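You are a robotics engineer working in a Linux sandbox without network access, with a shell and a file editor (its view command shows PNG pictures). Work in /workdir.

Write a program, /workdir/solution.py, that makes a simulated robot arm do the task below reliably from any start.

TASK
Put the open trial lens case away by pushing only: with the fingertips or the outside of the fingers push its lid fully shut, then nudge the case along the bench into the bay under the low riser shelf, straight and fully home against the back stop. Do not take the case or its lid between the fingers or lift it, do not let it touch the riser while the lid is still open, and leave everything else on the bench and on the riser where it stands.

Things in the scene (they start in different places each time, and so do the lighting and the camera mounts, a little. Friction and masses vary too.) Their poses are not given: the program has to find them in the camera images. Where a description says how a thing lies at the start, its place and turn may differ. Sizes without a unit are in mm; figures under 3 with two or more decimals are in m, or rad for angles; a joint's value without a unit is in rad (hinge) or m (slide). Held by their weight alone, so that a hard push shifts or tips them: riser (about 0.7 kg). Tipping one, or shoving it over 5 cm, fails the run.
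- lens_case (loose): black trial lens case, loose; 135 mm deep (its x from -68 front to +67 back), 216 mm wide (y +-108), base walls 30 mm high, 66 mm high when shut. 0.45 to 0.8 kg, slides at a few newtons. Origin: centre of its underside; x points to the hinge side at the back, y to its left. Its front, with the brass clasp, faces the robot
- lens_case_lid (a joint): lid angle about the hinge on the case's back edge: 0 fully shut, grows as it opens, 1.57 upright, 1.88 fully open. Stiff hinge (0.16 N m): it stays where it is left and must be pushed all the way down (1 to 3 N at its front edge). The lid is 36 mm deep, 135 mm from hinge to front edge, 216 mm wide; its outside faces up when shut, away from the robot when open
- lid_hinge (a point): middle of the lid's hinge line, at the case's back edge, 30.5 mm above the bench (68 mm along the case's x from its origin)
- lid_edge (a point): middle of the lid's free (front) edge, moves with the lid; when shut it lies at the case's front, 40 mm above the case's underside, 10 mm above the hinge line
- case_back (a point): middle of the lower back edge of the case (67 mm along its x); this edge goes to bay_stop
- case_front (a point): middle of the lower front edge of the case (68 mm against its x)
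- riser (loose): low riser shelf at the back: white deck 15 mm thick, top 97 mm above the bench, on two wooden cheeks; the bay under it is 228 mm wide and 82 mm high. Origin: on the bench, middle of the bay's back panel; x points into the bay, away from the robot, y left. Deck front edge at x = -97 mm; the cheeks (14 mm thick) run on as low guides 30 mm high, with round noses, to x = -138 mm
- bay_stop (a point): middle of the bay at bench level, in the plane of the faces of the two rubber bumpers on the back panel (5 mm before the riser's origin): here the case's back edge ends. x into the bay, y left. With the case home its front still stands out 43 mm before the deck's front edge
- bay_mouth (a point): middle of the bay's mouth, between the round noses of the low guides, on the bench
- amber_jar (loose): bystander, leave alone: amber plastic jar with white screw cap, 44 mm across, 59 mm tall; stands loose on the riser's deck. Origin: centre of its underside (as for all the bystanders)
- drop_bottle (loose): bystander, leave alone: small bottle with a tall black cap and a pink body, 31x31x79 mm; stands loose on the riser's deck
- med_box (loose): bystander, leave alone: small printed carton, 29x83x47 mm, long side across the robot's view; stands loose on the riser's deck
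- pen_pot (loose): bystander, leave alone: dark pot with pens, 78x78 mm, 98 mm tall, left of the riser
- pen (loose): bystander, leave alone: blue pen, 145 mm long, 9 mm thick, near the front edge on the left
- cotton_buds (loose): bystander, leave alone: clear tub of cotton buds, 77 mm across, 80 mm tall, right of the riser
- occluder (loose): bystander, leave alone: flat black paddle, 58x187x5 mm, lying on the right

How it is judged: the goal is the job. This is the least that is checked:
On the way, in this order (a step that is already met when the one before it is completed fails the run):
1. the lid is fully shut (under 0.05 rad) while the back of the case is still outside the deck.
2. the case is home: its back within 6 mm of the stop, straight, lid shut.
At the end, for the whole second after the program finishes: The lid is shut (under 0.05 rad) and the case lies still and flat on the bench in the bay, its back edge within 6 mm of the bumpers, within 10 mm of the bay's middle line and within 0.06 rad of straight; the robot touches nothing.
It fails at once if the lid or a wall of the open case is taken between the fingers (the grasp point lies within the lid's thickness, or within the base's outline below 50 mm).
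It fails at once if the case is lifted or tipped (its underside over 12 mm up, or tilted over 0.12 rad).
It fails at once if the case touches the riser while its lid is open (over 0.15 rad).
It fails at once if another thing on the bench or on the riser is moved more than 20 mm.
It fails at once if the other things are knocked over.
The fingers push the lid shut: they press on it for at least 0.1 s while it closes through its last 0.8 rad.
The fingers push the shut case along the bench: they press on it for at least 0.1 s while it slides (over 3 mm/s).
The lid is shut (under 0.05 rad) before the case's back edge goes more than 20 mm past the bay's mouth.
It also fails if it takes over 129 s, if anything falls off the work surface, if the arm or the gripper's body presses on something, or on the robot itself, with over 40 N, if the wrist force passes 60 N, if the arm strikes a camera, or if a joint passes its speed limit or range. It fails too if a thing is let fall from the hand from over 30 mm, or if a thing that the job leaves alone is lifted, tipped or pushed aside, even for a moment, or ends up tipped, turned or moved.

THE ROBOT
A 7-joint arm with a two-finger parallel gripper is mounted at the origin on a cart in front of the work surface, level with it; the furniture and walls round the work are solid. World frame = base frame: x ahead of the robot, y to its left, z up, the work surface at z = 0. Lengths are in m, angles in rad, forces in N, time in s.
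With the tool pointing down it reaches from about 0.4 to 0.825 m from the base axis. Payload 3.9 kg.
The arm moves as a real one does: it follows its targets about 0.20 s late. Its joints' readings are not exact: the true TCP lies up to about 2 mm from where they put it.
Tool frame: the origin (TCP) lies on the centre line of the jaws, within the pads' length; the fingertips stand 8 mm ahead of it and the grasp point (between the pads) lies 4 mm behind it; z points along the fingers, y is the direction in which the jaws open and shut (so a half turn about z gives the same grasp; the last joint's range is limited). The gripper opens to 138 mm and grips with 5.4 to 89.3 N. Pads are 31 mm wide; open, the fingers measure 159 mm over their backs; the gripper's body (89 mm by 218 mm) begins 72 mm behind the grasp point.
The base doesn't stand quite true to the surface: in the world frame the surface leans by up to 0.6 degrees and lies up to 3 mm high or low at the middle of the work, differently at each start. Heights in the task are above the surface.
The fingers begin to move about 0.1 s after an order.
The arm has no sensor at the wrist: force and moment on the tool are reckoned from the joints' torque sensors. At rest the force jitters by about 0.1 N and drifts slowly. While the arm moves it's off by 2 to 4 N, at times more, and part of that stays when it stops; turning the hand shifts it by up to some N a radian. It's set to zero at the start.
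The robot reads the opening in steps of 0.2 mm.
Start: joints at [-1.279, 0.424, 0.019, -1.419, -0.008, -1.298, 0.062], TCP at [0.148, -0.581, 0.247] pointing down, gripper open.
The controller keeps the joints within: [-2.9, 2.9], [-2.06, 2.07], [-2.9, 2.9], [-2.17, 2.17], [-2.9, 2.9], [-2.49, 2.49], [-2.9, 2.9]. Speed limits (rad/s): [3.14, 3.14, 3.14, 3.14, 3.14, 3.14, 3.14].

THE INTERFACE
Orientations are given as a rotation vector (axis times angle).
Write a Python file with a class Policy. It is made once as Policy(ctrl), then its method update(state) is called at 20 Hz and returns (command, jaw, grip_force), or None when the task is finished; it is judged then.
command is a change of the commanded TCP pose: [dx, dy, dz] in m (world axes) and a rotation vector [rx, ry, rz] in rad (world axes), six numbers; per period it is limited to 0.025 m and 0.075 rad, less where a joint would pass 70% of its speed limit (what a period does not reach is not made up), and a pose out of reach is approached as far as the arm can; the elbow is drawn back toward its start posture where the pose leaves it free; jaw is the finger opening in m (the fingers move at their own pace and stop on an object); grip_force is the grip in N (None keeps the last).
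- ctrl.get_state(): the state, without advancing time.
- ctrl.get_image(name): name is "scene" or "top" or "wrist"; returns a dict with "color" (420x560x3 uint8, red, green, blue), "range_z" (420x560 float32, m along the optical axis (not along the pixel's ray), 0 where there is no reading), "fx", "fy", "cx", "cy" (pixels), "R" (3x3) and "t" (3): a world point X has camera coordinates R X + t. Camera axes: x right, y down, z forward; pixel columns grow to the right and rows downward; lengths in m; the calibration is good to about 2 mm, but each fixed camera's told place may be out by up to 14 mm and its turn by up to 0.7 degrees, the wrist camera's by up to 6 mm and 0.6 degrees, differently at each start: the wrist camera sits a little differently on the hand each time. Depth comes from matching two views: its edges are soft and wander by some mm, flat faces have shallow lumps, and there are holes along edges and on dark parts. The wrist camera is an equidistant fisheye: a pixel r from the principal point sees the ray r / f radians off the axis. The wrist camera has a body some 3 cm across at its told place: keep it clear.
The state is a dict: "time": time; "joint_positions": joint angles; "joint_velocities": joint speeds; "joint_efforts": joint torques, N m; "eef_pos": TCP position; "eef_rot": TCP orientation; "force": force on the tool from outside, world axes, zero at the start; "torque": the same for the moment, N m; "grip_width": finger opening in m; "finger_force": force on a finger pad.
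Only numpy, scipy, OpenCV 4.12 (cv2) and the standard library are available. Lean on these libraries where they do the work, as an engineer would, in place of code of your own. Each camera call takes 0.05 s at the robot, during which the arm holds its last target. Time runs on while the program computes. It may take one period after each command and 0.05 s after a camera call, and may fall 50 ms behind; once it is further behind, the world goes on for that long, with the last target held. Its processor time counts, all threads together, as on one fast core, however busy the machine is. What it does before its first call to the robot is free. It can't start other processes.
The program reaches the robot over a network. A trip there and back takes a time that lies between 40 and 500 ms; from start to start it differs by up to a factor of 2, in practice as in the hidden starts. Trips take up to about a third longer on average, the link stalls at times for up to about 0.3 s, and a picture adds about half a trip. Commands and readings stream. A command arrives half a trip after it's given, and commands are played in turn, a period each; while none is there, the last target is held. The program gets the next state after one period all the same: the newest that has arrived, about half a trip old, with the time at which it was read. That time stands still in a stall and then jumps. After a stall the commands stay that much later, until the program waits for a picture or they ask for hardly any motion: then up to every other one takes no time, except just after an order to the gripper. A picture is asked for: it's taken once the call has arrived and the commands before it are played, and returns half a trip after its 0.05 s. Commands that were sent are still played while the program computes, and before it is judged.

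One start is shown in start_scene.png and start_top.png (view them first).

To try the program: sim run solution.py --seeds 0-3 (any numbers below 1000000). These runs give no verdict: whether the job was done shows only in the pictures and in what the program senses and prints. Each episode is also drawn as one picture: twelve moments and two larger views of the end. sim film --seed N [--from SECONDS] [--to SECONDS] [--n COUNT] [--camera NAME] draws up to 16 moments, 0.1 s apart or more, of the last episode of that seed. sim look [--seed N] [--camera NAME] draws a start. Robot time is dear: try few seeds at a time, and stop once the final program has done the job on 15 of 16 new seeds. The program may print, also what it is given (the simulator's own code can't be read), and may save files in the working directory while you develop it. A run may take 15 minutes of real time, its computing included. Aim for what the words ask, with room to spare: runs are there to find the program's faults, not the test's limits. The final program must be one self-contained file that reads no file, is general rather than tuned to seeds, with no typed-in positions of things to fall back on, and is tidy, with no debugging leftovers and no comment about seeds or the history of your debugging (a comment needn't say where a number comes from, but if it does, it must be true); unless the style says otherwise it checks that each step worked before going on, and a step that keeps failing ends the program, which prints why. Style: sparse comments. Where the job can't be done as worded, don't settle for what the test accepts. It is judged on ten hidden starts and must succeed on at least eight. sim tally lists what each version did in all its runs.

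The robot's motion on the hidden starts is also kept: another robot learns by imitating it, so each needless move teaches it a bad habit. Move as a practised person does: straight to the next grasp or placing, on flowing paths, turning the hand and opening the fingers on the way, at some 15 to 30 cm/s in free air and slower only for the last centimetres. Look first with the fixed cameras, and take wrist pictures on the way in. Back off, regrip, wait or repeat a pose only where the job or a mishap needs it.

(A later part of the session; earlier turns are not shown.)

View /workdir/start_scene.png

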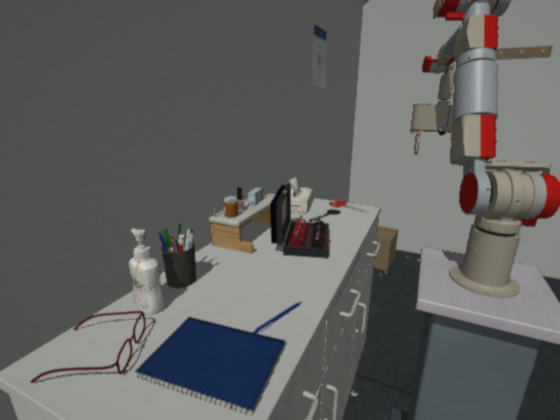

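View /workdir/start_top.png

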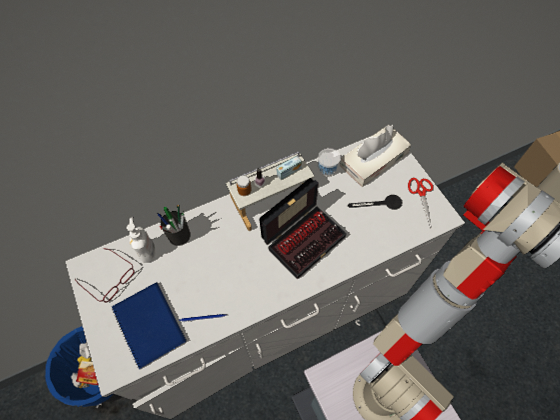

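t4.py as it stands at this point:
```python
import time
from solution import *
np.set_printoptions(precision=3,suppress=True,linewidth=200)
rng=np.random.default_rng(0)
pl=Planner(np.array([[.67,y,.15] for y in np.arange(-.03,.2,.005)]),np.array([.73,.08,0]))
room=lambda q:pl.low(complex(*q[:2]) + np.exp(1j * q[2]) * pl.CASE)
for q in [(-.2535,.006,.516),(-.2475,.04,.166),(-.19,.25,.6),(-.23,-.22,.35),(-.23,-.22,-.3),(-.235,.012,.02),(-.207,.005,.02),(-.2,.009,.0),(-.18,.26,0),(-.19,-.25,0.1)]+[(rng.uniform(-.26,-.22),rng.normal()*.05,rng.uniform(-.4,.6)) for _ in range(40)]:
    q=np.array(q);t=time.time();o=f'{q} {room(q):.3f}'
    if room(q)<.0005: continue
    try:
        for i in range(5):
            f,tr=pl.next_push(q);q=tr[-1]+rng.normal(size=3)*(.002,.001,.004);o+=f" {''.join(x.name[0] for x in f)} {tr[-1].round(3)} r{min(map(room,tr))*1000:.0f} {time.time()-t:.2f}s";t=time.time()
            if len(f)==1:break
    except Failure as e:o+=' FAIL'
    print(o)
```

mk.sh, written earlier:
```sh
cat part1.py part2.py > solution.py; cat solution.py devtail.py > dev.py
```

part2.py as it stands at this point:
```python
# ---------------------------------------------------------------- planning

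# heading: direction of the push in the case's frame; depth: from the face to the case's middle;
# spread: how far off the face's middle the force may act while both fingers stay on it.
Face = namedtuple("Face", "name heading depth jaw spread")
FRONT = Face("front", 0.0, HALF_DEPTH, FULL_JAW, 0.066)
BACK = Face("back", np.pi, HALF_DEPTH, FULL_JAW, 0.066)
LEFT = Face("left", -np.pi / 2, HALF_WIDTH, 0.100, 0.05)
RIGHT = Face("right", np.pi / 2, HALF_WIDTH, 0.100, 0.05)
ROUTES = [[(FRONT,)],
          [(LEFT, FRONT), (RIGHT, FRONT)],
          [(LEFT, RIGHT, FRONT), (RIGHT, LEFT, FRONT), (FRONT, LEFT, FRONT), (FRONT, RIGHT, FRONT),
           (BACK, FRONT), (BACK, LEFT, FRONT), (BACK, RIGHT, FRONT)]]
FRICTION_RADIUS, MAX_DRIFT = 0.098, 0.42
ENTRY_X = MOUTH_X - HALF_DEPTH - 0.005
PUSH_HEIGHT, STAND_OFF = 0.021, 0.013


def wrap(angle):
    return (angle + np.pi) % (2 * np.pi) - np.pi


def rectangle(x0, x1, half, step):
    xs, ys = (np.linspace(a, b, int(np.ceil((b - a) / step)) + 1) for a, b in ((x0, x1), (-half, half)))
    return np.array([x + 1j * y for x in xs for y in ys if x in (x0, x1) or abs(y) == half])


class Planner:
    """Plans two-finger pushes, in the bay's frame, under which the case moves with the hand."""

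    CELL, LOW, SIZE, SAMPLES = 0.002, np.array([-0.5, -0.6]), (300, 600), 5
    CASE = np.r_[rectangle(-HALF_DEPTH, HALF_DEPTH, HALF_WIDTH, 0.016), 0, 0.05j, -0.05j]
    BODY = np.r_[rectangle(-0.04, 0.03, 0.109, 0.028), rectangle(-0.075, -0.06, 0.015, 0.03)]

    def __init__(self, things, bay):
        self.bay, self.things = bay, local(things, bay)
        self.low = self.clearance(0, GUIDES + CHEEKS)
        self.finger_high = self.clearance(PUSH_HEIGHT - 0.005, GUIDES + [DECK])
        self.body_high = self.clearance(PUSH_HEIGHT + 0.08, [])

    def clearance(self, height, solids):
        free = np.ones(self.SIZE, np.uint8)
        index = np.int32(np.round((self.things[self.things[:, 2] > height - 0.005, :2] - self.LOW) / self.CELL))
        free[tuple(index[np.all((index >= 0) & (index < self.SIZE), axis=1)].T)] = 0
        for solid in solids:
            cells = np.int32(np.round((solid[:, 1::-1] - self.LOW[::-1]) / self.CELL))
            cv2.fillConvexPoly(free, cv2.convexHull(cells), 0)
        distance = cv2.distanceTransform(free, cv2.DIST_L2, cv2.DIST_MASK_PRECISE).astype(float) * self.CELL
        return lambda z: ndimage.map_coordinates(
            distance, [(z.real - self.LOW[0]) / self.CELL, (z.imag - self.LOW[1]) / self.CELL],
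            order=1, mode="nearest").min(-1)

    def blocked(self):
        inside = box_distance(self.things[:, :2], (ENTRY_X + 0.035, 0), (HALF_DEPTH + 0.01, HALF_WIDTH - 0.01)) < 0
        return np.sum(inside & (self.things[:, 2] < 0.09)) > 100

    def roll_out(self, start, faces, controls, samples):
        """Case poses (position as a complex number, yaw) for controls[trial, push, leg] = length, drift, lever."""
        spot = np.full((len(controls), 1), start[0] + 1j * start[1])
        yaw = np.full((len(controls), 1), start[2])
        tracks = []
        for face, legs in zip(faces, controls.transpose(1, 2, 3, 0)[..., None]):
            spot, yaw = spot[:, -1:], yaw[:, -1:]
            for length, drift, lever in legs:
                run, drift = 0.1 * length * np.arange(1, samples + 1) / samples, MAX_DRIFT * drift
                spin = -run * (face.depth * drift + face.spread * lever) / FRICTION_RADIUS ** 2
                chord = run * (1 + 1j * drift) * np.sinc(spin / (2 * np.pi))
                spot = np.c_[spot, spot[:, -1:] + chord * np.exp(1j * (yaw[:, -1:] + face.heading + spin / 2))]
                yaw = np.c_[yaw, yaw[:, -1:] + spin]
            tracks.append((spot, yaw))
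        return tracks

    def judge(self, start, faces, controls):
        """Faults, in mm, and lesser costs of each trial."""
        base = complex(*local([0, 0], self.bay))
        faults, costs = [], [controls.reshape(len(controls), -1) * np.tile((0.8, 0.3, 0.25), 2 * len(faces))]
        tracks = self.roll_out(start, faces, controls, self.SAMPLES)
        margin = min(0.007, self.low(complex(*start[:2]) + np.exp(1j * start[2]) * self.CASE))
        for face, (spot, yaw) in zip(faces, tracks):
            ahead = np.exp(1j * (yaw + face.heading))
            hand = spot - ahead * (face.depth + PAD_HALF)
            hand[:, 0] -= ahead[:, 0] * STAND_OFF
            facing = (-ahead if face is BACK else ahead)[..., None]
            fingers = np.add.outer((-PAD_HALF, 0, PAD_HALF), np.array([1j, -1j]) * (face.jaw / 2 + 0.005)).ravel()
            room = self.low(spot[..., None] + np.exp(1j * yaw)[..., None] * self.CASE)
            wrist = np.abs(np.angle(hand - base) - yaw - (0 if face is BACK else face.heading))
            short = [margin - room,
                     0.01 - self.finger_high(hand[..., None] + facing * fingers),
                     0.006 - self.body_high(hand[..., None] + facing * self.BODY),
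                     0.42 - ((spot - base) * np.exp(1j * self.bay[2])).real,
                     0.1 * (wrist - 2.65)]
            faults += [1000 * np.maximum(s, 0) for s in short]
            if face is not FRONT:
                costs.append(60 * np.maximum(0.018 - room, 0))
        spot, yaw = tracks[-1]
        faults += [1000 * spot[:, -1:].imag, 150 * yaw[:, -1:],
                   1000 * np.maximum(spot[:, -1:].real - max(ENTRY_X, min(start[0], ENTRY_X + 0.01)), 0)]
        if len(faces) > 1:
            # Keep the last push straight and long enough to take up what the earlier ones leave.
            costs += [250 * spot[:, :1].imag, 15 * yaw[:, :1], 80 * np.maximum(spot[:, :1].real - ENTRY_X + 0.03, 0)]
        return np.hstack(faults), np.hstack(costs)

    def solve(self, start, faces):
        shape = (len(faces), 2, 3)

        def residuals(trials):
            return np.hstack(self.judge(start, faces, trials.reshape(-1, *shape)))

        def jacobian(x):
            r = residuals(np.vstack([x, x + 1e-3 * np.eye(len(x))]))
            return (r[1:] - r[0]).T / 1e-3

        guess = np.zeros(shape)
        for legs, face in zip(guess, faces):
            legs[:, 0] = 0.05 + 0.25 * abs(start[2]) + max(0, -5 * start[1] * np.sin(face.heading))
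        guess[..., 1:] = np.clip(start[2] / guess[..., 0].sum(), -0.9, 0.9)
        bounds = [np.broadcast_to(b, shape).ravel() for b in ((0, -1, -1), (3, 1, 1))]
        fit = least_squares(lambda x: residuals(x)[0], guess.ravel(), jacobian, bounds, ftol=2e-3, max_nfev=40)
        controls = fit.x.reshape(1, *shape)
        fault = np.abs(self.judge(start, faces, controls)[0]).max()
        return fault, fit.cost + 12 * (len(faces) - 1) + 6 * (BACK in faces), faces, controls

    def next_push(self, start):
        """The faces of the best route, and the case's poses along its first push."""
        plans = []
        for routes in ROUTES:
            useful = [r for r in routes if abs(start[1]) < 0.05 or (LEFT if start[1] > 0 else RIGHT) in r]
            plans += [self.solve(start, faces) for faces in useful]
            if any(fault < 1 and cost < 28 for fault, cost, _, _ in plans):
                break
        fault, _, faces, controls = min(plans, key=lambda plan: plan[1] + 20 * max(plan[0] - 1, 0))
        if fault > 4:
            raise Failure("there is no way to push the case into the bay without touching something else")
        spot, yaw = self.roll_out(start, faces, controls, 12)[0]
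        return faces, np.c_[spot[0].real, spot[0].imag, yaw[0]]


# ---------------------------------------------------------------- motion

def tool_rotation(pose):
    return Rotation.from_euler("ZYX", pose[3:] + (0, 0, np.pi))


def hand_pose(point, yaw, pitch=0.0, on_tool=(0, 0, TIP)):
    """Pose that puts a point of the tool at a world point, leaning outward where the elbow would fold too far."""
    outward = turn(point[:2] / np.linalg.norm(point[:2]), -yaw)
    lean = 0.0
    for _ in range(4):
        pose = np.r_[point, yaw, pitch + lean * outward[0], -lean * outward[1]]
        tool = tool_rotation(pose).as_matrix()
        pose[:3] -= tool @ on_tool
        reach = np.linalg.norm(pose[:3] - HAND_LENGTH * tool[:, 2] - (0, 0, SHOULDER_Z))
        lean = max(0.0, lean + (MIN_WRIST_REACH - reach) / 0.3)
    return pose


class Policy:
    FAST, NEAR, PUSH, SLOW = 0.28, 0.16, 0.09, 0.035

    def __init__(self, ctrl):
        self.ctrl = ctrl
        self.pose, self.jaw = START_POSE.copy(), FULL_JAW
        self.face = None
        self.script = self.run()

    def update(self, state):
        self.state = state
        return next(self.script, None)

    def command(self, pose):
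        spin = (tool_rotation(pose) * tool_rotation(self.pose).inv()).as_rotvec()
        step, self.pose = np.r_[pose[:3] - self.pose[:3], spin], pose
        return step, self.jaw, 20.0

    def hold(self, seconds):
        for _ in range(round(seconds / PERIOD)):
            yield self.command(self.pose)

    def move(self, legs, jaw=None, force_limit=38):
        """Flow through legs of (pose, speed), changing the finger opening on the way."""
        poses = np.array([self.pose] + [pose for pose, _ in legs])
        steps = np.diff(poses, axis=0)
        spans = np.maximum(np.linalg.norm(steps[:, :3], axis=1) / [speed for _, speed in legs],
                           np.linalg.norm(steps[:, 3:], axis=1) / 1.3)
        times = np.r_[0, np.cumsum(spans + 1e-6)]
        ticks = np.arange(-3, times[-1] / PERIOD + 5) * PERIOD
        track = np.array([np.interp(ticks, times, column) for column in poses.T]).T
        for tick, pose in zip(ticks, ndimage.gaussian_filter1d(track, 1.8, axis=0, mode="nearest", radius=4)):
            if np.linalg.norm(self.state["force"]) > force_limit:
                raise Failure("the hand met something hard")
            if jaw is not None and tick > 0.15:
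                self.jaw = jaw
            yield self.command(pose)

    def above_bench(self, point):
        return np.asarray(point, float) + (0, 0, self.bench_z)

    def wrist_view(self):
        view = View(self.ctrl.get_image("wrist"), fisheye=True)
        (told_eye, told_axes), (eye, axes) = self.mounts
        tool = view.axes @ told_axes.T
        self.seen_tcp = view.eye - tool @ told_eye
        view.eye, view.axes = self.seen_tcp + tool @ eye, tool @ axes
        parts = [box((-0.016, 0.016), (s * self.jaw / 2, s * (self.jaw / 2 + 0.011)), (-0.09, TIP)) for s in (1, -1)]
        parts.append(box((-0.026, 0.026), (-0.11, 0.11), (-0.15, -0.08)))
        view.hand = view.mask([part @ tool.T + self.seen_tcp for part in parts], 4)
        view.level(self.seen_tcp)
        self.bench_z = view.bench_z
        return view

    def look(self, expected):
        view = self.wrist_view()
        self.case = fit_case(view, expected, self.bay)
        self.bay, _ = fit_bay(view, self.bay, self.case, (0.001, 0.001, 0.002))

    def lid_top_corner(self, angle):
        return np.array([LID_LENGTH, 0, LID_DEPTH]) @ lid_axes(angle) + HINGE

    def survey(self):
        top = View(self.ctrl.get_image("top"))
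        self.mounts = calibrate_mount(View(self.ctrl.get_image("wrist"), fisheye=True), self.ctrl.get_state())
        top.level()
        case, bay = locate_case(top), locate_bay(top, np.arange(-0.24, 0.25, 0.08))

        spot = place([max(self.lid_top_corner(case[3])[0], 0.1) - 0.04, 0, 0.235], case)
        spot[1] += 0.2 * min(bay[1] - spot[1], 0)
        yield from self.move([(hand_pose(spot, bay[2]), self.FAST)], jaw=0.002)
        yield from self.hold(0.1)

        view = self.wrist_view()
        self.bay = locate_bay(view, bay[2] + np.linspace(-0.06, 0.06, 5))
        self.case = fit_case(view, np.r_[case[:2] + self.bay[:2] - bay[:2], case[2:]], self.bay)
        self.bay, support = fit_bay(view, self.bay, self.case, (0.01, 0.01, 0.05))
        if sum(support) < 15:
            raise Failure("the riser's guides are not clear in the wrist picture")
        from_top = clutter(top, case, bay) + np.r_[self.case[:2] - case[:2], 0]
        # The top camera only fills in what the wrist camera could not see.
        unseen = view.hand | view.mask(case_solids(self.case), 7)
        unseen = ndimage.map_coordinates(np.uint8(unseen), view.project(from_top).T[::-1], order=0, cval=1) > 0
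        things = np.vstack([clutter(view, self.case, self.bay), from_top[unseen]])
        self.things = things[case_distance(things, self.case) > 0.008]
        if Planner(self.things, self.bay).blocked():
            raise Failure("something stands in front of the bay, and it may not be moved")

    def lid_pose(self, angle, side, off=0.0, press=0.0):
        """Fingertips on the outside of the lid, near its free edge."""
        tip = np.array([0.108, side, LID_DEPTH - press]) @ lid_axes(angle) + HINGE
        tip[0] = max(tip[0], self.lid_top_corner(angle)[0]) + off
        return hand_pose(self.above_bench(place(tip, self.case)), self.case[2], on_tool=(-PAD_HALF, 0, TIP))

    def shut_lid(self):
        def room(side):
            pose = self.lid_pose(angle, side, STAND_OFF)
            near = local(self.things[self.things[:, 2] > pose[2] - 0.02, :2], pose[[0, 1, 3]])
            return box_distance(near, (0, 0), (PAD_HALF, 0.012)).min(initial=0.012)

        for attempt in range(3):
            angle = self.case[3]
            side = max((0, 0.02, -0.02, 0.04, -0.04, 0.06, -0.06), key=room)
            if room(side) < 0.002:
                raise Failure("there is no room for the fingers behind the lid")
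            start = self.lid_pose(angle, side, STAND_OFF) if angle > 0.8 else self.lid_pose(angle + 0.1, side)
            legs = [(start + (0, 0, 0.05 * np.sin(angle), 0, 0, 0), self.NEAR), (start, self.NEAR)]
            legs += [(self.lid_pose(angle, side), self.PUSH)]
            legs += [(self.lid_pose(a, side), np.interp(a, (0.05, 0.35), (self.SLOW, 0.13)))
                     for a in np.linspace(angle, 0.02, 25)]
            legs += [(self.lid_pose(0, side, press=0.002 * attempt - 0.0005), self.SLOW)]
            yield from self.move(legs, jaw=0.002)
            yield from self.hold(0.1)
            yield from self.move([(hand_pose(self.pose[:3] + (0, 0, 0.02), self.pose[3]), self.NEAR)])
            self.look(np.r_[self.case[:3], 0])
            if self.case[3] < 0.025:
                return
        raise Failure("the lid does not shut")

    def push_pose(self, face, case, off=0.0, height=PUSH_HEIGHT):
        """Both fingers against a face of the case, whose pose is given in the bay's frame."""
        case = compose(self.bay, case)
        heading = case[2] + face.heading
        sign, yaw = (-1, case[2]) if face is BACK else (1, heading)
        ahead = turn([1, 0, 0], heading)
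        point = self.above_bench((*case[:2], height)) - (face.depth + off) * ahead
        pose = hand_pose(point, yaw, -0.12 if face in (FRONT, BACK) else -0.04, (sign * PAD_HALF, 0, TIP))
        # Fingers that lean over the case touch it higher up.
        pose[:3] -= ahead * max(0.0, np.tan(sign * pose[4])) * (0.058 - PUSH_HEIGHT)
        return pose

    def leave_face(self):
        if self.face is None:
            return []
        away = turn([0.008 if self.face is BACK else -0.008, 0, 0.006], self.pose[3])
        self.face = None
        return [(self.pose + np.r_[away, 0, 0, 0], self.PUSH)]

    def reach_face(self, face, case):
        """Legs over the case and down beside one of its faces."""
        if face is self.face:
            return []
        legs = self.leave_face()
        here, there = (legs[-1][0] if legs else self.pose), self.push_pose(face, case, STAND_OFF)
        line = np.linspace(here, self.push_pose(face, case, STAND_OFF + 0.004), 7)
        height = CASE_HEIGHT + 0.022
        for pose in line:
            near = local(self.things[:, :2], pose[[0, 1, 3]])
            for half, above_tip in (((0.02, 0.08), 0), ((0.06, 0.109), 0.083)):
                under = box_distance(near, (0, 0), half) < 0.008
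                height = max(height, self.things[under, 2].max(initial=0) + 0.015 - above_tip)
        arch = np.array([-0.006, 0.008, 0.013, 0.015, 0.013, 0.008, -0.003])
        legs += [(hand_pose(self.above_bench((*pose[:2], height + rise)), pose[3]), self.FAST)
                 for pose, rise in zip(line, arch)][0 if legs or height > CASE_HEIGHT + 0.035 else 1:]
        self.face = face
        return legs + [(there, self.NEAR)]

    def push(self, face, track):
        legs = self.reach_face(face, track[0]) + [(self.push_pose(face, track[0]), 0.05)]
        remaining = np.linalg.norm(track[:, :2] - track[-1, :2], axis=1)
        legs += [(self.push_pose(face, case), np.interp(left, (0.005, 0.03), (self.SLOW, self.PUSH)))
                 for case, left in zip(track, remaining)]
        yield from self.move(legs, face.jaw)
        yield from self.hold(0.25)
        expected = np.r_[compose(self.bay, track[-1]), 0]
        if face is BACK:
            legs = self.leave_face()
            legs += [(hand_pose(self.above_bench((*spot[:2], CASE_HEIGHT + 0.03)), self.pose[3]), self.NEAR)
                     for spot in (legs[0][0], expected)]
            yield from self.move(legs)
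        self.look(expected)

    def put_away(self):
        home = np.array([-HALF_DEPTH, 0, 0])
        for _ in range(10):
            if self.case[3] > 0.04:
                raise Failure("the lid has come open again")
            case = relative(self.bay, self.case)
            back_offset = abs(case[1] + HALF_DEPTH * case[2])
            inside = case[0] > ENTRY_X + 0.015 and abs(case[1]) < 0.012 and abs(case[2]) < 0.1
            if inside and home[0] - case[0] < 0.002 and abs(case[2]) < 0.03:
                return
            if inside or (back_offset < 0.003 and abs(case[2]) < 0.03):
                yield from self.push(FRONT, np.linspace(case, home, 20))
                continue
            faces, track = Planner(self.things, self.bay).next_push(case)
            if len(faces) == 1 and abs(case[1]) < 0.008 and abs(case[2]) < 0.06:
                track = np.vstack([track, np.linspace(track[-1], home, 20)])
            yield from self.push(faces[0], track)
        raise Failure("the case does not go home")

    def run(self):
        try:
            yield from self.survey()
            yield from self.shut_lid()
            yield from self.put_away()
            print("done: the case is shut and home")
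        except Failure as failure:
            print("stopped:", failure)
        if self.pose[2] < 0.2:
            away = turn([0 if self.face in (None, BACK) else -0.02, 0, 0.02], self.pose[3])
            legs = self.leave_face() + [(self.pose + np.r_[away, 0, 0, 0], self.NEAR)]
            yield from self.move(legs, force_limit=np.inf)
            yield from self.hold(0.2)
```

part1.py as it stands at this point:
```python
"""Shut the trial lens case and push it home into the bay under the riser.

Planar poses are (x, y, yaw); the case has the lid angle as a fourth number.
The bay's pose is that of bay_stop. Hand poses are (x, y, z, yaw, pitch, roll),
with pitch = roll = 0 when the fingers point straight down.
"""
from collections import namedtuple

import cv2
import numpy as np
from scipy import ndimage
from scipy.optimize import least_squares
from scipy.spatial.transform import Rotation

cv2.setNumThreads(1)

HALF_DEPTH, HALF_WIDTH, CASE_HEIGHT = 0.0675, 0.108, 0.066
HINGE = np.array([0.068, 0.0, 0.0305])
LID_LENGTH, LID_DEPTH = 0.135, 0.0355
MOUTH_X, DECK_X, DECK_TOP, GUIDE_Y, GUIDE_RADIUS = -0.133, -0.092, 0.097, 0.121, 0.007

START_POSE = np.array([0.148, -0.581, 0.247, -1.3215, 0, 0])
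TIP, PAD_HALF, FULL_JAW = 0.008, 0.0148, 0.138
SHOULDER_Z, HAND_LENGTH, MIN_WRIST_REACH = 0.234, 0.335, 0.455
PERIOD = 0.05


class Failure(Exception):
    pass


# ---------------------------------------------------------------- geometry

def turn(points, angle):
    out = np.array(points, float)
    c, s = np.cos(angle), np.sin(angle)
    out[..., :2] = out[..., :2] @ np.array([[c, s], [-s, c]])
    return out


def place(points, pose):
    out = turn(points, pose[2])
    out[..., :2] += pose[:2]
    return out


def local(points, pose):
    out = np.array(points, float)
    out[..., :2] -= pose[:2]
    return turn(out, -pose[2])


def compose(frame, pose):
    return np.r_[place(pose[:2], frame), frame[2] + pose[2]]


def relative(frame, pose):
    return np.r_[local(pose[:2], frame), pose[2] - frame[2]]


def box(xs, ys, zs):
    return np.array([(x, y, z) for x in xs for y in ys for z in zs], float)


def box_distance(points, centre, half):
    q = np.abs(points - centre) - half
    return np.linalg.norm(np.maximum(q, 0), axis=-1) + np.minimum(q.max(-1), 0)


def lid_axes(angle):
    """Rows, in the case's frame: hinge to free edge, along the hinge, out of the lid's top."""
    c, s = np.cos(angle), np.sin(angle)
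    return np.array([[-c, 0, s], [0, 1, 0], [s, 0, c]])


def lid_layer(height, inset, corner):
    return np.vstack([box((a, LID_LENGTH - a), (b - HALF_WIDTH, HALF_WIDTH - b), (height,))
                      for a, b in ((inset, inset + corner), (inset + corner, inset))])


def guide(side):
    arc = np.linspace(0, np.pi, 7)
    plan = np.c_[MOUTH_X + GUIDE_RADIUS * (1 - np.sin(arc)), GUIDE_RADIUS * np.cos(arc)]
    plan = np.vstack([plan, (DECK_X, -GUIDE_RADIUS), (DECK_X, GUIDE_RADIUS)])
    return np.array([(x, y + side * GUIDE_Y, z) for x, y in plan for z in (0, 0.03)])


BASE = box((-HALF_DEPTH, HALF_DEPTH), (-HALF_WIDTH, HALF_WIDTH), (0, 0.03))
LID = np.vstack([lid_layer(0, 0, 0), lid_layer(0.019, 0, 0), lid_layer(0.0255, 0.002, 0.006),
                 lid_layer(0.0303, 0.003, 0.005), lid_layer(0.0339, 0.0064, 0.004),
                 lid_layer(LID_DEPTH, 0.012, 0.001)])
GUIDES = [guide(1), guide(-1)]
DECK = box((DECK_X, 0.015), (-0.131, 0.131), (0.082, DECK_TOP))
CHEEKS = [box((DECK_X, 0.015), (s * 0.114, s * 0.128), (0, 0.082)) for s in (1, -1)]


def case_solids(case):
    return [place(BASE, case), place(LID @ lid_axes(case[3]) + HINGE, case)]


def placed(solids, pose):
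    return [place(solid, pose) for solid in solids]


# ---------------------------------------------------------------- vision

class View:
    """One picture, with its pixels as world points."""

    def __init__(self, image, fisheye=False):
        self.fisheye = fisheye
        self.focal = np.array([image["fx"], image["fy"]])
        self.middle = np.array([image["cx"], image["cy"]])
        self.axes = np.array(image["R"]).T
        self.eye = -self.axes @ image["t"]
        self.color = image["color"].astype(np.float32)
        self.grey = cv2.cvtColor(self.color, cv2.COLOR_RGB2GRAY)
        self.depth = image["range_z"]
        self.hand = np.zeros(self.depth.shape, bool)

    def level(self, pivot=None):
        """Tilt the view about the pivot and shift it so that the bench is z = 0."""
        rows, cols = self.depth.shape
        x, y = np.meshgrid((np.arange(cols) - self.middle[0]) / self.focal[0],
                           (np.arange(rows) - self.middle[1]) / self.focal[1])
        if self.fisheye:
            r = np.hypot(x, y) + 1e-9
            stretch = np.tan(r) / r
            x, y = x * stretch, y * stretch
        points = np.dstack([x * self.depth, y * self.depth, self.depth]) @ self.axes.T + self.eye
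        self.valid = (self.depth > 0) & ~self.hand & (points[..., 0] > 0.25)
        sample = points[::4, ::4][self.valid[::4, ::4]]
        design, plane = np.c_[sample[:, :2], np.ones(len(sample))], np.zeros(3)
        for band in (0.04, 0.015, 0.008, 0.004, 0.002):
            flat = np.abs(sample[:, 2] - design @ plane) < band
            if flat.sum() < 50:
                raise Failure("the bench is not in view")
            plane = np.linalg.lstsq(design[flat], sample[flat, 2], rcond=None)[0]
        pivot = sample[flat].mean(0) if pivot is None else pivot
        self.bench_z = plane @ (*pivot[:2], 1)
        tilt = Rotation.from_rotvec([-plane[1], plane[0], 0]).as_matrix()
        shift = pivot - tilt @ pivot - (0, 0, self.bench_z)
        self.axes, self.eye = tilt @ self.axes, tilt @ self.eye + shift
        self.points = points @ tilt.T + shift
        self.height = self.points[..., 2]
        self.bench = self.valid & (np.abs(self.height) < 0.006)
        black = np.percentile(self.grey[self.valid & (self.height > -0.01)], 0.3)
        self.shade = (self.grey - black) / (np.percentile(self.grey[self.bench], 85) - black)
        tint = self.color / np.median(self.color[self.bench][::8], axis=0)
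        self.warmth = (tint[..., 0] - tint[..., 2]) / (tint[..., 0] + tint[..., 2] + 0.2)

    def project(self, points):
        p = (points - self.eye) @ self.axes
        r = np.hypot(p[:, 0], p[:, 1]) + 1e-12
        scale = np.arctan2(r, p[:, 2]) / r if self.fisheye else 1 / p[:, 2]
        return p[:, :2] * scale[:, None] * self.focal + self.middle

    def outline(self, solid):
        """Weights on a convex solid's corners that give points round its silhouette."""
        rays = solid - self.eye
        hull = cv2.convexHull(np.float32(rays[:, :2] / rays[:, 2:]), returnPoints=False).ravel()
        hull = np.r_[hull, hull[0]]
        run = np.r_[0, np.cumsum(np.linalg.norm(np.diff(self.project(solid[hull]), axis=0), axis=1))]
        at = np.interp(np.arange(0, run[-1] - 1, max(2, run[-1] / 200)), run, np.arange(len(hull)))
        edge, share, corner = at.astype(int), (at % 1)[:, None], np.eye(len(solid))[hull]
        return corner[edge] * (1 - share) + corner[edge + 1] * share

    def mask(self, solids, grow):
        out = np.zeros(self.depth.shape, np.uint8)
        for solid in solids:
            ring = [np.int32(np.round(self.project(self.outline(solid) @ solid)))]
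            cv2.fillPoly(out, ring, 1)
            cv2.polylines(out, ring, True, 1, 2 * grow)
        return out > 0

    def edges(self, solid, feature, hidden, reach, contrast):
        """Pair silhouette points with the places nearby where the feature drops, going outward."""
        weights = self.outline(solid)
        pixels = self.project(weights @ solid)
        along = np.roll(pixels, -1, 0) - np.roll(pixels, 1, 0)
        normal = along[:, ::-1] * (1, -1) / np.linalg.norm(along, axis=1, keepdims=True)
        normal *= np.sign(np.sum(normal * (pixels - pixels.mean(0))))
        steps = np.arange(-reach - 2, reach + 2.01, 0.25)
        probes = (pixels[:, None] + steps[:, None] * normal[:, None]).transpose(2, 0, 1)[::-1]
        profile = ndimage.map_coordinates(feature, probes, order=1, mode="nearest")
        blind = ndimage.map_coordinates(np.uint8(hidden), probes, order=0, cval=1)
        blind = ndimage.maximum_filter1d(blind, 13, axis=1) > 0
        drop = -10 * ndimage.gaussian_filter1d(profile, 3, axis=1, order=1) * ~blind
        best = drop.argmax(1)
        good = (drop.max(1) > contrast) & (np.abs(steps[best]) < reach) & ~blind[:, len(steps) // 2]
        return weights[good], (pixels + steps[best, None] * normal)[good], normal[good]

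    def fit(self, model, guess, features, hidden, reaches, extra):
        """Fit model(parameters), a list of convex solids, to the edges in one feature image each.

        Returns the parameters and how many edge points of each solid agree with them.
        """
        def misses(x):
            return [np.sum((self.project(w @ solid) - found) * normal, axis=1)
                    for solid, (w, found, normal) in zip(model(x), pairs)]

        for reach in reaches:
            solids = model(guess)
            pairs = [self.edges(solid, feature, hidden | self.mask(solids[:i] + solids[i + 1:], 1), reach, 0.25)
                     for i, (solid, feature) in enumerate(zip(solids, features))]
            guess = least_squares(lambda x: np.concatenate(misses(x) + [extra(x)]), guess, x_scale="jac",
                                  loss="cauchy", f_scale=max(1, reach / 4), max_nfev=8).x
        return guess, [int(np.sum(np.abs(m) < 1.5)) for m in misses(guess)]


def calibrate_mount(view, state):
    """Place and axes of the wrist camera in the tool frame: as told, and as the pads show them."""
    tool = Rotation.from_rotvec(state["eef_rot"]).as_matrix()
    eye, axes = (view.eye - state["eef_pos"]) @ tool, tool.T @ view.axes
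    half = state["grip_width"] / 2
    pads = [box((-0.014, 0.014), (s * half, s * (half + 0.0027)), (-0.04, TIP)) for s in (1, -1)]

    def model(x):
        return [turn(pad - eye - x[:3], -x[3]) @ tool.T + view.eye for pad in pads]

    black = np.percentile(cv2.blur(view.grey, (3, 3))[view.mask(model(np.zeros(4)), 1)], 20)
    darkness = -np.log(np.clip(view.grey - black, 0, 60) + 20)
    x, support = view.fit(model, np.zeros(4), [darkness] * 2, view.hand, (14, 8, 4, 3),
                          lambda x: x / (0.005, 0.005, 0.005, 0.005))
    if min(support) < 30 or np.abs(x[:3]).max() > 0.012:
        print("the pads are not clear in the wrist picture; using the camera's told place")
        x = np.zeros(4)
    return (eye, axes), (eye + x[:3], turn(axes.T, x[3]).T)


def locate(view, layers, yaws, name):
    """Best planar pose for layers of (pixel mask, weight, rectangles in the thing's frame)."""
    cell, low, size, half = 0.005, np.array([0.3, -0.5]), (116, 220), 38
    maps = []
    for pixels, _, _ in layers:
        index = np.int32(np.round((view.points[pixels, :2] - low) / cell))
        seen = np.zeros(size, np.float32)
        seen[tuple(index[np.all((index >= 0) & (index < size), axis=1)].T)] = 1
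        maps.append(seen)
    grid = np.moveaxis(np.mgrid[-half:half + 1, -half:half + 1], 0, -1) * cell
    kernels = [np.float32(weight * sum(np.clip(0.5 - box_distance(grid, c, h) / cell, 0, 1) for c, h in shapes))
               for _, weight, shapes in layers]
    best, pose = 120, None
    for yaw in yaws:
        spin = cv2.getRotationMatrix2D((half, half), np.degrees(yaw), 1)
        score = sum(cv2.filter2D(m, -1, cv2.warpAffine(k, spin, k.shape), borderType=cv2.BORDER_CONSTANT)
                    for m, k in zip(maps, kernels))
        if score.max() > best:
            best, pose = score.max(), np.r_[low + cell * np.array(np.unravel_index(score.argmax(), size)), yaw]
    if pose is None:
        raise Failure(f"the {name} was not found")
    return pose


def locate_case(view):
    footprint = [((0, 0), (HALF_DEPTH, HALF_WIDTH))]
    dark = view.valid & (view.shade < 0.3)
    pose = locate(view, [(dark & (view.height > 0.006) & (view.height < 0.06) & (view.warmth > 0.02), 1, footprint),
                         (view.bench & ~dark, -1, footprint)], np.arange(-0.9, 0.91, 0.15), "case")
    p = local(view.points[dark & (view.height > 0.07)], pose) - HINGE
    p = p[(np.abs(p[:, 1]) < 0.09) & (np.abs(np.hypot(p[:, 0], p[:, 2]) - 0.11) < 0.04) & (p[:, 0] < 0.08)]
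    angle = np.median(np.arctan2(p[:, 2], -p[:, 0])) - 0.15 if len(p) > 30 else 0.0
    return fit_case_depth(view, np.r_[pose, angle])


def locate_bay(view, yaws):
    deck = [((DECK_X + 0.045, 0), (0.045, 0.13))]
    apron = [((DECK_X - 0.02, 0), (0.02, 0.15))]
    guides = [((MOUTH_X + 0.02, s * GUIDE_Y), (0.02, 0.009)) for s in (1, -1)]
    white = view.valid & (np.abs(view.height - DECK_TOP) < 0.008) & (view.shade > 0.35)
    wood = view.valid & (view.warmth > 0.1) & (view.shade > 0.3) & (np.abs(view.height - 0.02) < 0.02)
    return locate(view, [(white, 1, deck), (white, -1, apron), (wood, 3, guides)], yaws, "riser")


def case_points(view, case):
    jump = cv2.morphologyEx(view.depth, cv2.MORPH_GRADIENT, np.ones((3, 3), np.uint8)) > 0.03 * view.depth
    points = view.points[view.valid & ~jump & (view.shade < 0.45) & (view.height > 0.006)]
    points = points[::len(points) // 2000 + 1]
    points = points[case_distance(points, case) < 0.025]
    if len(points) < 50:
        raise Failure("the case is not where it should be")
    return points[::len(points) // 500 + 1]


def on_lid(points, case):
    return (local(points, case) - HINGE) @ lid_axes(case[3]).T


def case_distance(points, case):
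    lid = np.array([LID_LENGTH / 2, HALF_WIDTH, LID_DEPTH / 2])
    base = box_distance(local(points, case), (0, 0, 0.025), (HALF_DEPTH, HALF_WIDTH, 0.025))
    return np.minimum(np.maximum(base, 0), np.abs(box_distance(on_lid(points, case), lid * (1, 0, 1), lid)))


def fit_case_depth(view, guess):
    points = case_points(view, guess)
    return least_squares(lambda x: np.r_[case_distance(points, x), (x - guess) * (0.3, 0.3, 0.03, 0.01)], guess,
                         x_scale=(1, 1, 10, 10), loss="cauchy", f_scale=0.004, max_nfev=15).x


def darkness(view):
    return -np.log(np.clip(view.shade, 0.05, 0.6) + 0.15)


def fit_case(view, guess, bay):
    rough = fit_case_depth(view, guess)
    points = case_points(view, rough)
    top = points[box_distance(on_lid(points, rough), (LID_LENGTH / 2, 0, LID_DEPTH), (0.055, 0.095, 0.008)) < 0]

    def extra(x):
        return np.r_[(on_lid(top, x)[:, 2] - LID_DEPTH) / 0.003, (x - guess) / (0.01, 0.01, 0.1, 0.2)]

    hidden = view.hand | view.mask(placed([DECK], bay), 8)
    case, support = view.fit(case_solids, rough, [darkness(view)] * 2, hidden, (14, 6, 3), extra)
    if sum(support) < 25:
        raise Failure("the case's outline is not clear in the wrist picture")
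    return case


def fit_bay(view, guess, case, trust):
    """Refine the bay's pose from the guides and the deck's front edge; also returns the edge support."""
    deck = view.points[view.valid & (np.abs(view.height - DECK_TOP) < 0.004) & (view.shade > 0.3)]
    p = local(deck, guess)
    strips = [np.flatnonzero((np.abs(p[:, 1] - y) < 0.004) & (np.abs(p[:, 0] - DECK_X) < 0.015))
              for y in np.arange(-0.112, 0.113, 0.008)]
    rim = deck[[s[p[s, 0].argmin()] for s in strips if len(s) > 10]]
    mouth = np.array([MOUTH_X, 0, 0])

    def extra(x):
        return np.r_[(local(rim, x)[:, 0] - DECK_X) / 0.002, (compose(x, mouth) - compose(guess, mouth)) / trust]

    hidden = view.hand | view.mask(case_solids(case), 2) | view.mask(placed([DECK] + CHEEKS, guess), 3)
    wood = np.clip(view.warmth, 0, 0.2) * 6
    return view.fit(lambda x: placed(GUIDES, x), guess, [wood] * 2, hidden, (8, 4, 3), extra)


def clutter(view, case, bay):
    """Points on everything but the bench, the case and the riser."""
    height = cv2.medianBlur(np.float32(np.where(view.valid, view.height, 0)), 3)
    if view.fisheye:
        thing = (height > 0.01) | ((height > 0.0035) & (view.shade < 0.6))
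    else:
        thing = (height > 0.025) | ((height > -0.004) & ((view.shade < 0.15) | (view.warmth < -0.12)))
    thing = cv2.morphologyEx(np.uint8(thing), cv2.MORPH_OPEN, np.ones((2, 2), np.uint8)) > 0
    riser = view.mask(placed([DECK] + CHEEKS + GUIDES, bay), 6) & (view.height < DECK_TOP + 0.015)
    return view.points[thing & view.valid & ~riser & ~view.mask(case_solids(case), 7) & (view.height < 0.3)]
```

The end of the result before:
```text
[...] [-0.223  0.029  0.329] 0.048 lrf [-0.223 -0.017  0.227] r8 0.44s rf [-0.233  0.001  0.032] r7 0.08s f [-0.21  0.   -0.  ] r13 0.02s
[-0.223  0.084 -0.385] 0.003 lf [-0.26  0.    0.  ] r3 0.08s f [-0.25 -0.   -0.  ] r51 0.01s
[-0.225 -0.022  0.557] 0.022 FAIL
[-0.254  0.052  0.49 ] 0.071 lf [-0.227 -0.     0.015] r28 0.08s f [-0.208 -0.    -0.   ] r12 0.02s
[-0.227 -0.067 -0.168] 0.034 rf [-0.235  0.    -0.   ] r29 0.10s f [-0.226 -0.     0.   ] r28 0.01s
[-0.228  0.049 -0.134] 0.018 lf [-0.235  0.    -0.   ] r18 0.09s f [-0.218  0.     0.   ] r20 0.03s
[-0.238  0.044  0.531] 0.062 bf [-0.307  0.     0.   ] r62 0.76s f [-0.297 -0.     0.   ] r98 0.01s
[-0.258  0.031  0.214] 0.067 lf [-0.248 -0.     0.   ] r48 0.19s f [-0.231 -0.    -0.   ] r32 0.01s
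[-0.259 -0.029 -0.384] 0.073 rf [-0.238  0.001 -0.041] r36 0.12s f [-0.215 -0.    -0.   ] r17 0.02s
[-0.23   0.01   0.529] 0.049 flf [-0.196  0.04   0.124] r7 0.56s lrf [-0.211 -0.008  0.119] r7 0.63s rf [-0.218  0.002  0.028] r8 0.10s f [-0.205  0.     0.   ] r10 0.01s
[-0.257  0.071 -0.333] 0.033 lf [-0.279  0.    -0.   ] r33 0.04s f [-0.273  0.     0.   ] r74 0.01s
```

```bash
cd /workdir; python3 - <<'E'
s=open('part2.py').read()
s=s.replace("""                     0.42 - ((spot - base) * np.exp(1j * self.bay[2])).real,
""","""                     0.4 - forward,
""")
s=s.replace("""            short = [margin""","""            forward = ((spot - base) * np.exp(1j * self.bay[2])).real
            short = [margin""")
s=s.replace("""            if face is not FRONT:
                costs.append(60 * np.maximum(0.018 - room, 0))""","""            if face is not FRONT:
                costs += [60 * np.maximum(0.018 - room, 0), 60 * np.maximum(0.44 - forward, 0)]""")
s=s.replace("def solve(self, start, faces):","def solve(self, start, faces, stride):")
s=s.replace("""            legs[:, 0] = 0.05 + 0.25 * abs(start[2]) + max(0, -5 * start[1] * np.sin(face.heading))
""","""            backs_away = np.cos(start[2] + face.heading) < 0
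            legs[:, 0] = 0.03 + stride * backs_away + max(0, -5 * start[1] * np.sin(face.heading))
""")
s=s.replace("""        for routes in ROUTES:
""","""        for stride, routes in product((0.5 * abs(start[2]), 0.4), ROUTES):
""").replace("self.solve(start, faces) for","self.solve(start, faces, stride) for")
s=s.replace("if any(fault < 1 and cost < 28 for fault, cost, _, _ in plans):","if any(fault < 1 and (cost < 28 or len(routes) > 2) for fault, cost, _, _ in plans):")
s=s.replace("""            if inside or (back_offset < 0.003 and abs(case[2]) < 0.03):
                yield from self.push(FRONT, np.linspace(case, home, 20))""","""            if inside or (back_offset < 0.0035 and abs(case[2]) < 0.035):
                square = (min(case[0] + 0.03, home[0]), case[1] if inside else 0, 0)
                yield from self.push(FRONT, np.vstack([case, np.linspace(square, home, 20)]))""")
s=s.replace("""        self.bay, _ = fit_bay(view, self.bay, self.case, (0.001, 0.001, 0.002))
""","""        bay, _ = fit_bay(view, self.bay, self.case, (0.001, 0.001, 0.002))
        if self.face in (LEFT, RIGHT):
            # With the hand turned the camera's errors differ, so only the relative pose is kept.
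            self.case[:3] = compose(self.bay, relative(bay, self.case))
        else:
            self.bay = bay
""")
open('part2.py','w').write(s)
s=open('part1.py').read()
s=s.replace("from collections import namedtuple\n","from collections import namedtuple\nfrom itertools import product\n")
open('part1.py','w').write(s)
E
sh mk.sh; OMP_NUM_THREADS=1 python3 t4.py | grep -E 'FAIL| [a-z]{3} | bf '
cat dev.py > exp.py; cat >> exp.py <<'E'
_Q=Policy
class Policy(_Q):
    def put_away(s):
        yield from super().put_away()
        for i in range(3):
            q=relative(s.bay,s.case); yield from s.push(FRONT,np.linspace(q,q+(.002,0,0),3))
E
sim run exp.py --seeds 1-2
```

```text
[-0.19  0.25  0.6 ] 0.027 blf [-0.269  0.197  0.356] r16 0.49s lf [-0.236  0.    -0.   ] r37 0.02s f [-0.227  0.     0.   ] r28 0.02s
[-0.18  0.26  0.  ] 0.024 blf [-0.218  0.255 -0.034] r21 0.44s lf [-0.235  0.    -0.   ] r23 0.03s f [-0.219  0.     0.   ] r21 0.02s
[-0.223 -0.031 -0.397] 0.049 frf [-0.203 -0.047 -0.166] r14 0.57s rf [-0.212  0.001 -0.045] r13 0.21s f [-0.205 -0.001 -0.004] r9 0.01s
[-0.226 -0.011  0.33 ] 0.021 FAIL
[-0.235  0.005  0.597] 0.049 bf [-0.321 -0.005  0.075] r30 0.89s f [-0.289 -0.    -0.   ] r90 0.04s
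[-0.221 -0.023  0.25 ] 0.003 frf [-0.218 -0.021  0.222] r2 1.14s lrf [-0.214 -0.05   0.231] r0 0.97s rf [-0.238  0.    -0.002] r0 0.04s f [-0.229 -0.    -0.   ] r31 0.01s
[-0.241 -0.006  0.534] 0.041 bf [-0.327 -0.008  0.126] r34 0.74s f [-0.287 -0.    -0.   ] r88 0.05s
[-0.256  0.003  0.527] 0.056 bf [-0.321 -0.006  0.125] r44 0.68s f [-0.289 -0.     0.   ] r89 0.04s
[-0.223  0.029  0.329] 0.048 lrf [-0.224 -0.018  0.235] r8 0.56s rf [-0.234  0.001  0.029] r7 0.11s f [-0.213  0.     0.   ] r16 0.03s
[-0.225 -0.022  0.557] 0.022 FAIL
[-0.238  0.044  0.531] 0.062 bf [-0.292  0.     0.002] r60 0.90s f [-0.277  0.     0.   ] r78 0.01s
[-0.23   0.01   0.529] 0.049 rlf [-0.276  0.08   0.189] r49 1.22s lf [-0.262  0.     0.   ] r63 0.03s f [-0.255  0.     0.   ] r56 0.02s
seed 1: ran (27.67 s, 2.63 s of it while the program computed)
  peaks (forces smoothed over 0.04 s; joint_speed as a share of its limit): {'wrist_N': 16.97, 'joint_speed': 0.48}
  printed:
    survey 5.0 rel [-0.2515  0.0086  0.5136] lid 1.223 bay [0.7401 0.1179 0.0111] z -0.0029 trk [-5.1 -3.1  0.8] 
    look 9.2 rel [-0.2539  0.006   0.5165] lid 0.001 bay [0.7385 0.1165 0.0103] z -0.0022 trk [-2.1  6.7 -9.5] 
      plan ['left', 'front'] -> [-0.2351 -0.0124  0.2749]
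    look 13.4 rel [-0.2365 -0.015   0.2787] lid 0.008 bay [0.7385 0.1165 0.0103] z -0.0020 trk [ 0.6 -1.3 -0.7] [-0.0157  0.0027]
      plan ['front'] -> [-0.2055 -0.      0.    ]
    look 17.8 rel [-0.2071 -0.0024  0.0047] lid 0.010 bay [0.7384 0.1156 0.0103] z -0.0019 trk [-0.8  0.9 -0.7] [-0.0145  0.0047]
    look 20.9 rel [-0.0694 -0.0052 -0.0022] lid 0.001 bay [0.7388 0.1171 0.0109] z -0.0032 trk [-0.4 -0.4 -0.6] [-0.0146  0.0031]
    look 22.2 rel [-0.069  -0.0061 -0.0011] lid 0.001 bay [0.7407 0.1168 0.0107] z -0.0033 trk [ 1.1  0.9 -0. ] [-0.0147  0.0022]
    look 23.5 rel [-0.069 -0.006 -0.001] lid 0.002 bay [0.7412 0.1163 0.0108] z -0.0033 trk [-0.7 -1.5 -1.3] [-0.0149 -0.001 ]
    look 24.8 rel [-0.069  -0.0058 -0.0024] lid 0.002 bay [0.7419 0.1166 0.0105] z -0.0033 trk [-0.3 -0.4 -0.8] [-0.0146 -0.001 ]
    done: the case is shut and home
    data/r_97248.pkl
seed 2: ran (27.52 s, 1.8 s of it while the program computed)
  peaks (forces smoothed over 0.04 s; joint_speed as a share of its limit): {'wrist_N': 17.55, 'joint_speed': 0.48}
  printed:
    survey 4.7 rel [-0.2368 -0.0808 -0.1434] lid 1.273 bay [ 0.7384  0.0967 -0.0621] z -0.0046 trk [-3.5  1.   0.8] 
    look 9.2 rel [-0.2393 -0.0802 -0.144 ] lid 0.006 bay [ 0.7375  0.0964 -0.0608] z -0.0041 trk [-0.7 -0.6 -9.3] 
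      plan ['right', 'front'] -> [-0.2353 -0.     -0.    ]
    look 13.9 rel [-0.2356 -0.0006  0.0005] lid 0.011 bay [ 0.7375  0.0964 -0.0608] z -0.0043 trk [-0.1 -0.2 -0.5] [-0.0147 -0.0001]
    look 19.7 rel [-0.0693 -0.0007 -0.0001] lid 0.002 bay [ 0.7371  0.0964 -0.0608] z -0.0032 trk [-0.9 -0.3 -0.6] [-0.0143  0.0004]
    look 21.4 rel [-0.0691  0.0007 -0.0001] lid 0.002 bay [ 0.7382  0.0964 -0.0607] z -0.0032 trk [ 0.7  0.  -2.7] [-0.0143 -0.0014]
    look 22.9 rel [-0.0691  0.0007  0.    ] lid 0.002 bay [ 0.7391  0.0964 -0.0607] z -0.0032 trk [ 0.2 -1.3 -3.5] [-0.0143 -0.0013]
    look 24.3 rel [-0.069   0.0009 -0.0021] lid 0.004 bay [ 0.7402  0.0964 -0.0606] z -0.0033 trk [ 0.6 -0.  -0. ] [-0.0142 -0.0004]
    done: the case is shut and home
    data/r_52540.pkl
seed 1 drawn, picture: /workdir/pics/film_12_1.png
seed 2 drawn, picture: /workdir/pics/film_12_2.png
2 run
```

```bash
cd /workdir; python3 - <<'E'
s=open('part2.py').read()
a=s.index("# heading:");b=s.index("FRICTION_RADIUS,")
s=s[:a]+'''# heading: direction of the push in the case's frame; depth: from the face to the case's middle;
# shift: of the hand along the face, to the left of the heading.
Face = namedtuple("Face", "name heading depth jaw shift")
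FRONT = Face("front", 0.0, HALF_DEPTH, FULL_JAW, 0.0)
BACK = Face("back", np.pi, HALF_DEPTH, FULL_JAW, 0.0)
LEFT = Face("left", -np.pi / 2, HALF_WIDTH, 0.1, 0.0)
RIGHT = Face("right", np.pi / 2, HALF_WIDTH, 0.1, 0.0)
NEAR_LEFT = LEFT._replace(jaw=0.06, shift=-0.02)
NEAR_RIGHT = RIGHT._replace(jaw=0.06, shift=0.02)
ROUTES = [[(FRONT,)],
          [(LEFT, FRONT), (RIGHT, FRONT)],
          [(NEAR_LEFT, FRONT), (NEAR_RIGHT, FRONT)],
          [(LEFT, RIGHT, FRONT), (RIGHT, LEFT, FRONT), (BACK, FRONT)],
          [(FRONT, LEFT, FRONT), (FRONT, RIGHT, FRONT), (NEAR_LEFT, RIGHT, FRONT), (NEAR_RIGHT, LEFT, FRONT),
           (BACK, LEFT, FRONT), (BACK, RIGHT, FRONT)]]
'''+s[b:]
s=s.replace('''def wrap(angle):
    return (angle + np.pi) % (2 * np.pi) - np.pi
''','''def hand_shift(face, yaw):
    """On a long face the hand stands off centre, to turn a skewed case more sharply."""
    return np.clip(0.1 * yaw, -0.022, 0.022) if face in (FRONT, BACK) else face.shift
''')
s=s.replace("""            for length, drift, lever in legs:
""","""            shift = hand_shift(face, yaw)
            for length, drift, lever in legs:
""").replace("face.spread * lever","shift + 0.48 * face.jaw * lever")
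s=s.replace("""            useful = [r for r in routes if abs(start[1]) < 0.05 or (LEFT if start[1] > 0 else RIGHT) in r]
""","""            useful = [faces for faces in routes
                      if abs(start[1]) < 0.05 or any(start[1] * np.sin(f.heading) < -0.01 for f in faces)]
""")
s=s.replace("(face.depth + PAD_HALF)\n","(face.depth + PAD_HALF - 1j * hand_shift(face, yaw[:, :1]))\n")
s=s.replace("height)) - (face.depth + off) * ahead","height)) + turn([-face.depth - off, self.shift, 0], heading)")
s=s.replace("""        if face is self.face:
            return []
        legs = self.leave_face()
""","""        if face is self.face:
            self.shift = local(self.seen_tcp, compose(self.bay, case + (0, 0, face.heading)))[1]
            return []
        legs = self.leave_face()
        self.shift = hand_shift(face, case[2])
""")
s=s.replace("home[0] - case[0] < 0.002","home[0] - case[0] < 0.0035")
open('part2.py','w').write(s)
E
sed -i 's/range(40)/range(90)/' t4.py; sh mk.sh; OMP_NUM_THREADS=1 python3 t4.py | grep -E 'FAIL| [a-z]{3} | bf | [1-9]\...s'
sim run dev.py --seeds 10; sim run dev.py --seeds 60;  sim run dev.py --seeds 40;  sim run dev.py --seeds 71
```

```text
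[-0.19  0.25  0.6 ] 0.027 blf [-0.275  0.185  0.322] r15 0.57s lf [-0.246  0.    -0.   ] r44 0.02s f [-0.233 -0.    -0.   ] r35 0.02s
[-0.18  0.26  0.  ] 0.024 rlf [-0.185  0.283 -0.149] r24 0.73s lf [-0.241  0.    -0.   ] r14 0.04s f [-0.231  0.     0.   ] r32 0.02s
[-0.223 -0.031 -0.397] 0.049 lrf [-0.242 -0.065 -0.199] r49 0.98s rf [-0.235 -0.    -0.001] r37 0.03s f [-0.221  0.    -0.   ] r23 0.02s
[-0.235  0.005  0.597] 0.049 flf [-0.205  0.033  0.126] r16 0.89s lf [-0.21  -0.001  0.046] r11 0.09s f [-0.205  0.     0.003] r9 0.02s
[-0.256  0.003  0.527] 0.056 bf [-0.312 -0.003  0.052] r44 0.54s f [-0.294 -0.     0.   ] r94 0.06s
[-0.223  0.029  0.329] 0.048 lrf [-0.222 -0.017  0.222] r7 0.46s rf [-0.233  0.001  0.031] r6 0.09s f [-0.22  0.   -0.  ] r22 0.04s
[-0.238  0.044  0.531] 0.062 rlf [-0.266  0.08   0.347] r62 0.32s lf [-0.24  0.    0.  ] r41 0.03s f [-0.23 -0.   -0.  ] r31 0.02s
[-0.23   0.01   0.529] 0.049 flf [-0.202  0.034  0.115] r12 0.80s lf [-0.204 -0.     0.015] r8 0.09s f [-0.203 -0.     0.002] r8 0.02s
[-0.222 -0.001  0.465] 0.035 rlf [-0.247  0.044  0.202] r35 0.99s lf [-0.238 -0.     0.001] r39 0.10s f [-0.226  0.     0.   ] r28 0.02s
[-0.223 -0.01   0.515] 0.030 rf [-0.245  0.012  0.238] r30 1.59s f [-0.205  0.    -0.   ] r10 0.04s
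[-0.241  0.01   0.478] 0.053 lrf [-0.223 -0.018  0.231] r7 0.36s rf [-0.236  0.001  0.038] r8 0.11s f [-0.22  0.    0.  ] r22 0.04s
seed 10: ran (23.88 s, 1.24 s of it while the program computed)
  peaks (forces smoothed over 0.04 s; joint_speed as a share of its limit): {'wrist_N': 15.34, 'joint_speed': 0.5}
  printed:
    survey 4.3 rel [-0.2448 -0.209   0.3443] lid 1.342 bay [ 0.744   0.1178 -0.0596] z -0.0015 trk [-4.9 -0.7  0.8] 
    look 8.7 rel [-0.2478 -0.2106  0.3428] lid 0.001 bay [ 0.7425  0.1171 -0.059 ] z -0.0009 trk [-0.4  0.5 -9.2] 
      plan ['right', 'front'] -> [-0.2757 -0.     -0.    ]
    look 14.7 rel [-0.2699  0.002  -0.0043] lid 0.006 bay [ 0.7425  0.1171 -0.059 ] z -0.0005 trk [ 0.1  1.8 -0.5] [-0.0154  0.0053]
    look 20.8 rel [-0.0691 -0.0023 -0.0014] lid 0.001 bay [ 0.7425  0.1171 -0.0594] z -0.0009 trk [-0.5 -0.3 -0.7] [-0.0145  0.0014]
    done: the case is shut and home
    data/r_24305.pkl
seed 10 drawn, picture: /workdir/pics/film_13_10.png
1 run
seed 60: ran (13.15 s, 1.65 s of it while the program computed)
  peaks (forces smoothed over 0.04 s; joint_speed as a share of its limit): {'wrist_N': 10.17, 'joint_speed': 0.18}
  printed:
    survey 4.8 rel [-0.2009  0.2348  0.5716] lid 1.322 bay [ 0.7087 -0.1034  0.0484] z -0.0020 trk [-5.1 -2.2  0.9] 
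    look 9.4 rel [-0.2068  0.2293  0.5463] lid -0.003 bay [ 0.7071 -0.106   0.0484] z -0.0022 trk [-1.7  6.9 -9.1] 
    stopped: there is no way to push the case into the bay without touching something else
    data/r_48227.pkl
seed 60 drawn, picture: /workdir/pics/film_14_60.png
1 run
seed 40: ran (22.92 s, 1.69 s of it while the program computed)
  peaks (forces smoothed over 0.04 s; joint_speed as a share of its limit): {'wrist_N': 22.56, 'joint_speed': 0.45}
  printed:
    survey 4.7 rel [-0.2681  0.031   0.223 ] lid 1.426 bay [ 0.73    0.1176 -0.067 ] z -0.0034 trk [-6.1  1.4 -1. ] 
    look 9.3 rel [-0.272   0.0304  0.225 ] lid 0.008 bay [ 0.7286  0.1139 -0.0673] z -0.0023 trk [ -1.9   0.5 -10.3] 
      plan ['left', 'front'] -> [-0.2538 -0.0008  0.0373]
    look 13.7 rel [-0.2585 -0.0011  0.0382] lid 0.006 bay [ 0.7281  0.1154 -0.0672] z -0.0025 trk [ 0.2  0.6 -1.6] [-0.0145 -0.0144]
      plan ['front'] -> [-0.2411 -0.      0.    ]
    look 19.7 rel [-0.0693 -0.0034 -0.001 ] lid 0.003 bay [ 0.7282  0.1162 -0.067 ] z -0.0032 trk [-0.3  0.3 -1.2] [-0.0143  0.0065]
    done: the case is shut and home
    data/r_19941.pkl
seed 40 drawn, picture: /workdir/pics/film_15_40.png
1 run
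seed 71: ran (22.73 s, 1.3 s of it while the program computed)
  peaks (forces smoothed over 0.04 s; joint_speed as a share of its limit): {'wrist_N': 11.9, 'joint_speed': 0.48}
  printed:
    survey 4.3 rel [-0.2504 -0.116  -0.1046] lid 1.420 bay [0.738  0.0863 0.0049] z -0.0056 trk [-4.1  0.6  0.5] 
    look 9.0 rel [-0.2533 -0.1154 -0.1054] lid 0.005 bay [0.7383 0.0841 0.0061] z -0.0056 trk [-0.3 -2.7 -8.4] 
      plan ['right', 'front'] -> [-0.2431 -0.      0.0001]
    look 13.8 rel [-0.2441  0.0006  0.0027] lid 0.011 bay [0.7383 0.0841 0.0061] z -0.0052 trk [-0.4  0.3 -0.1] [-0.0155 -0.0002]
    look 19.6 rel [-0.0692 -0.0014 -0.0002] lid 0.002 bay [0.7379 0.0841 0.006 ] z -0.0053 trk [-0.7 -0.3 -0.3] [-0.0142  0.0013]
    done: the case is shut and home
    data/r_14195.pkl
seed 71 drawn, picture: /workdir/pics/film_16_71.png
1 run
```

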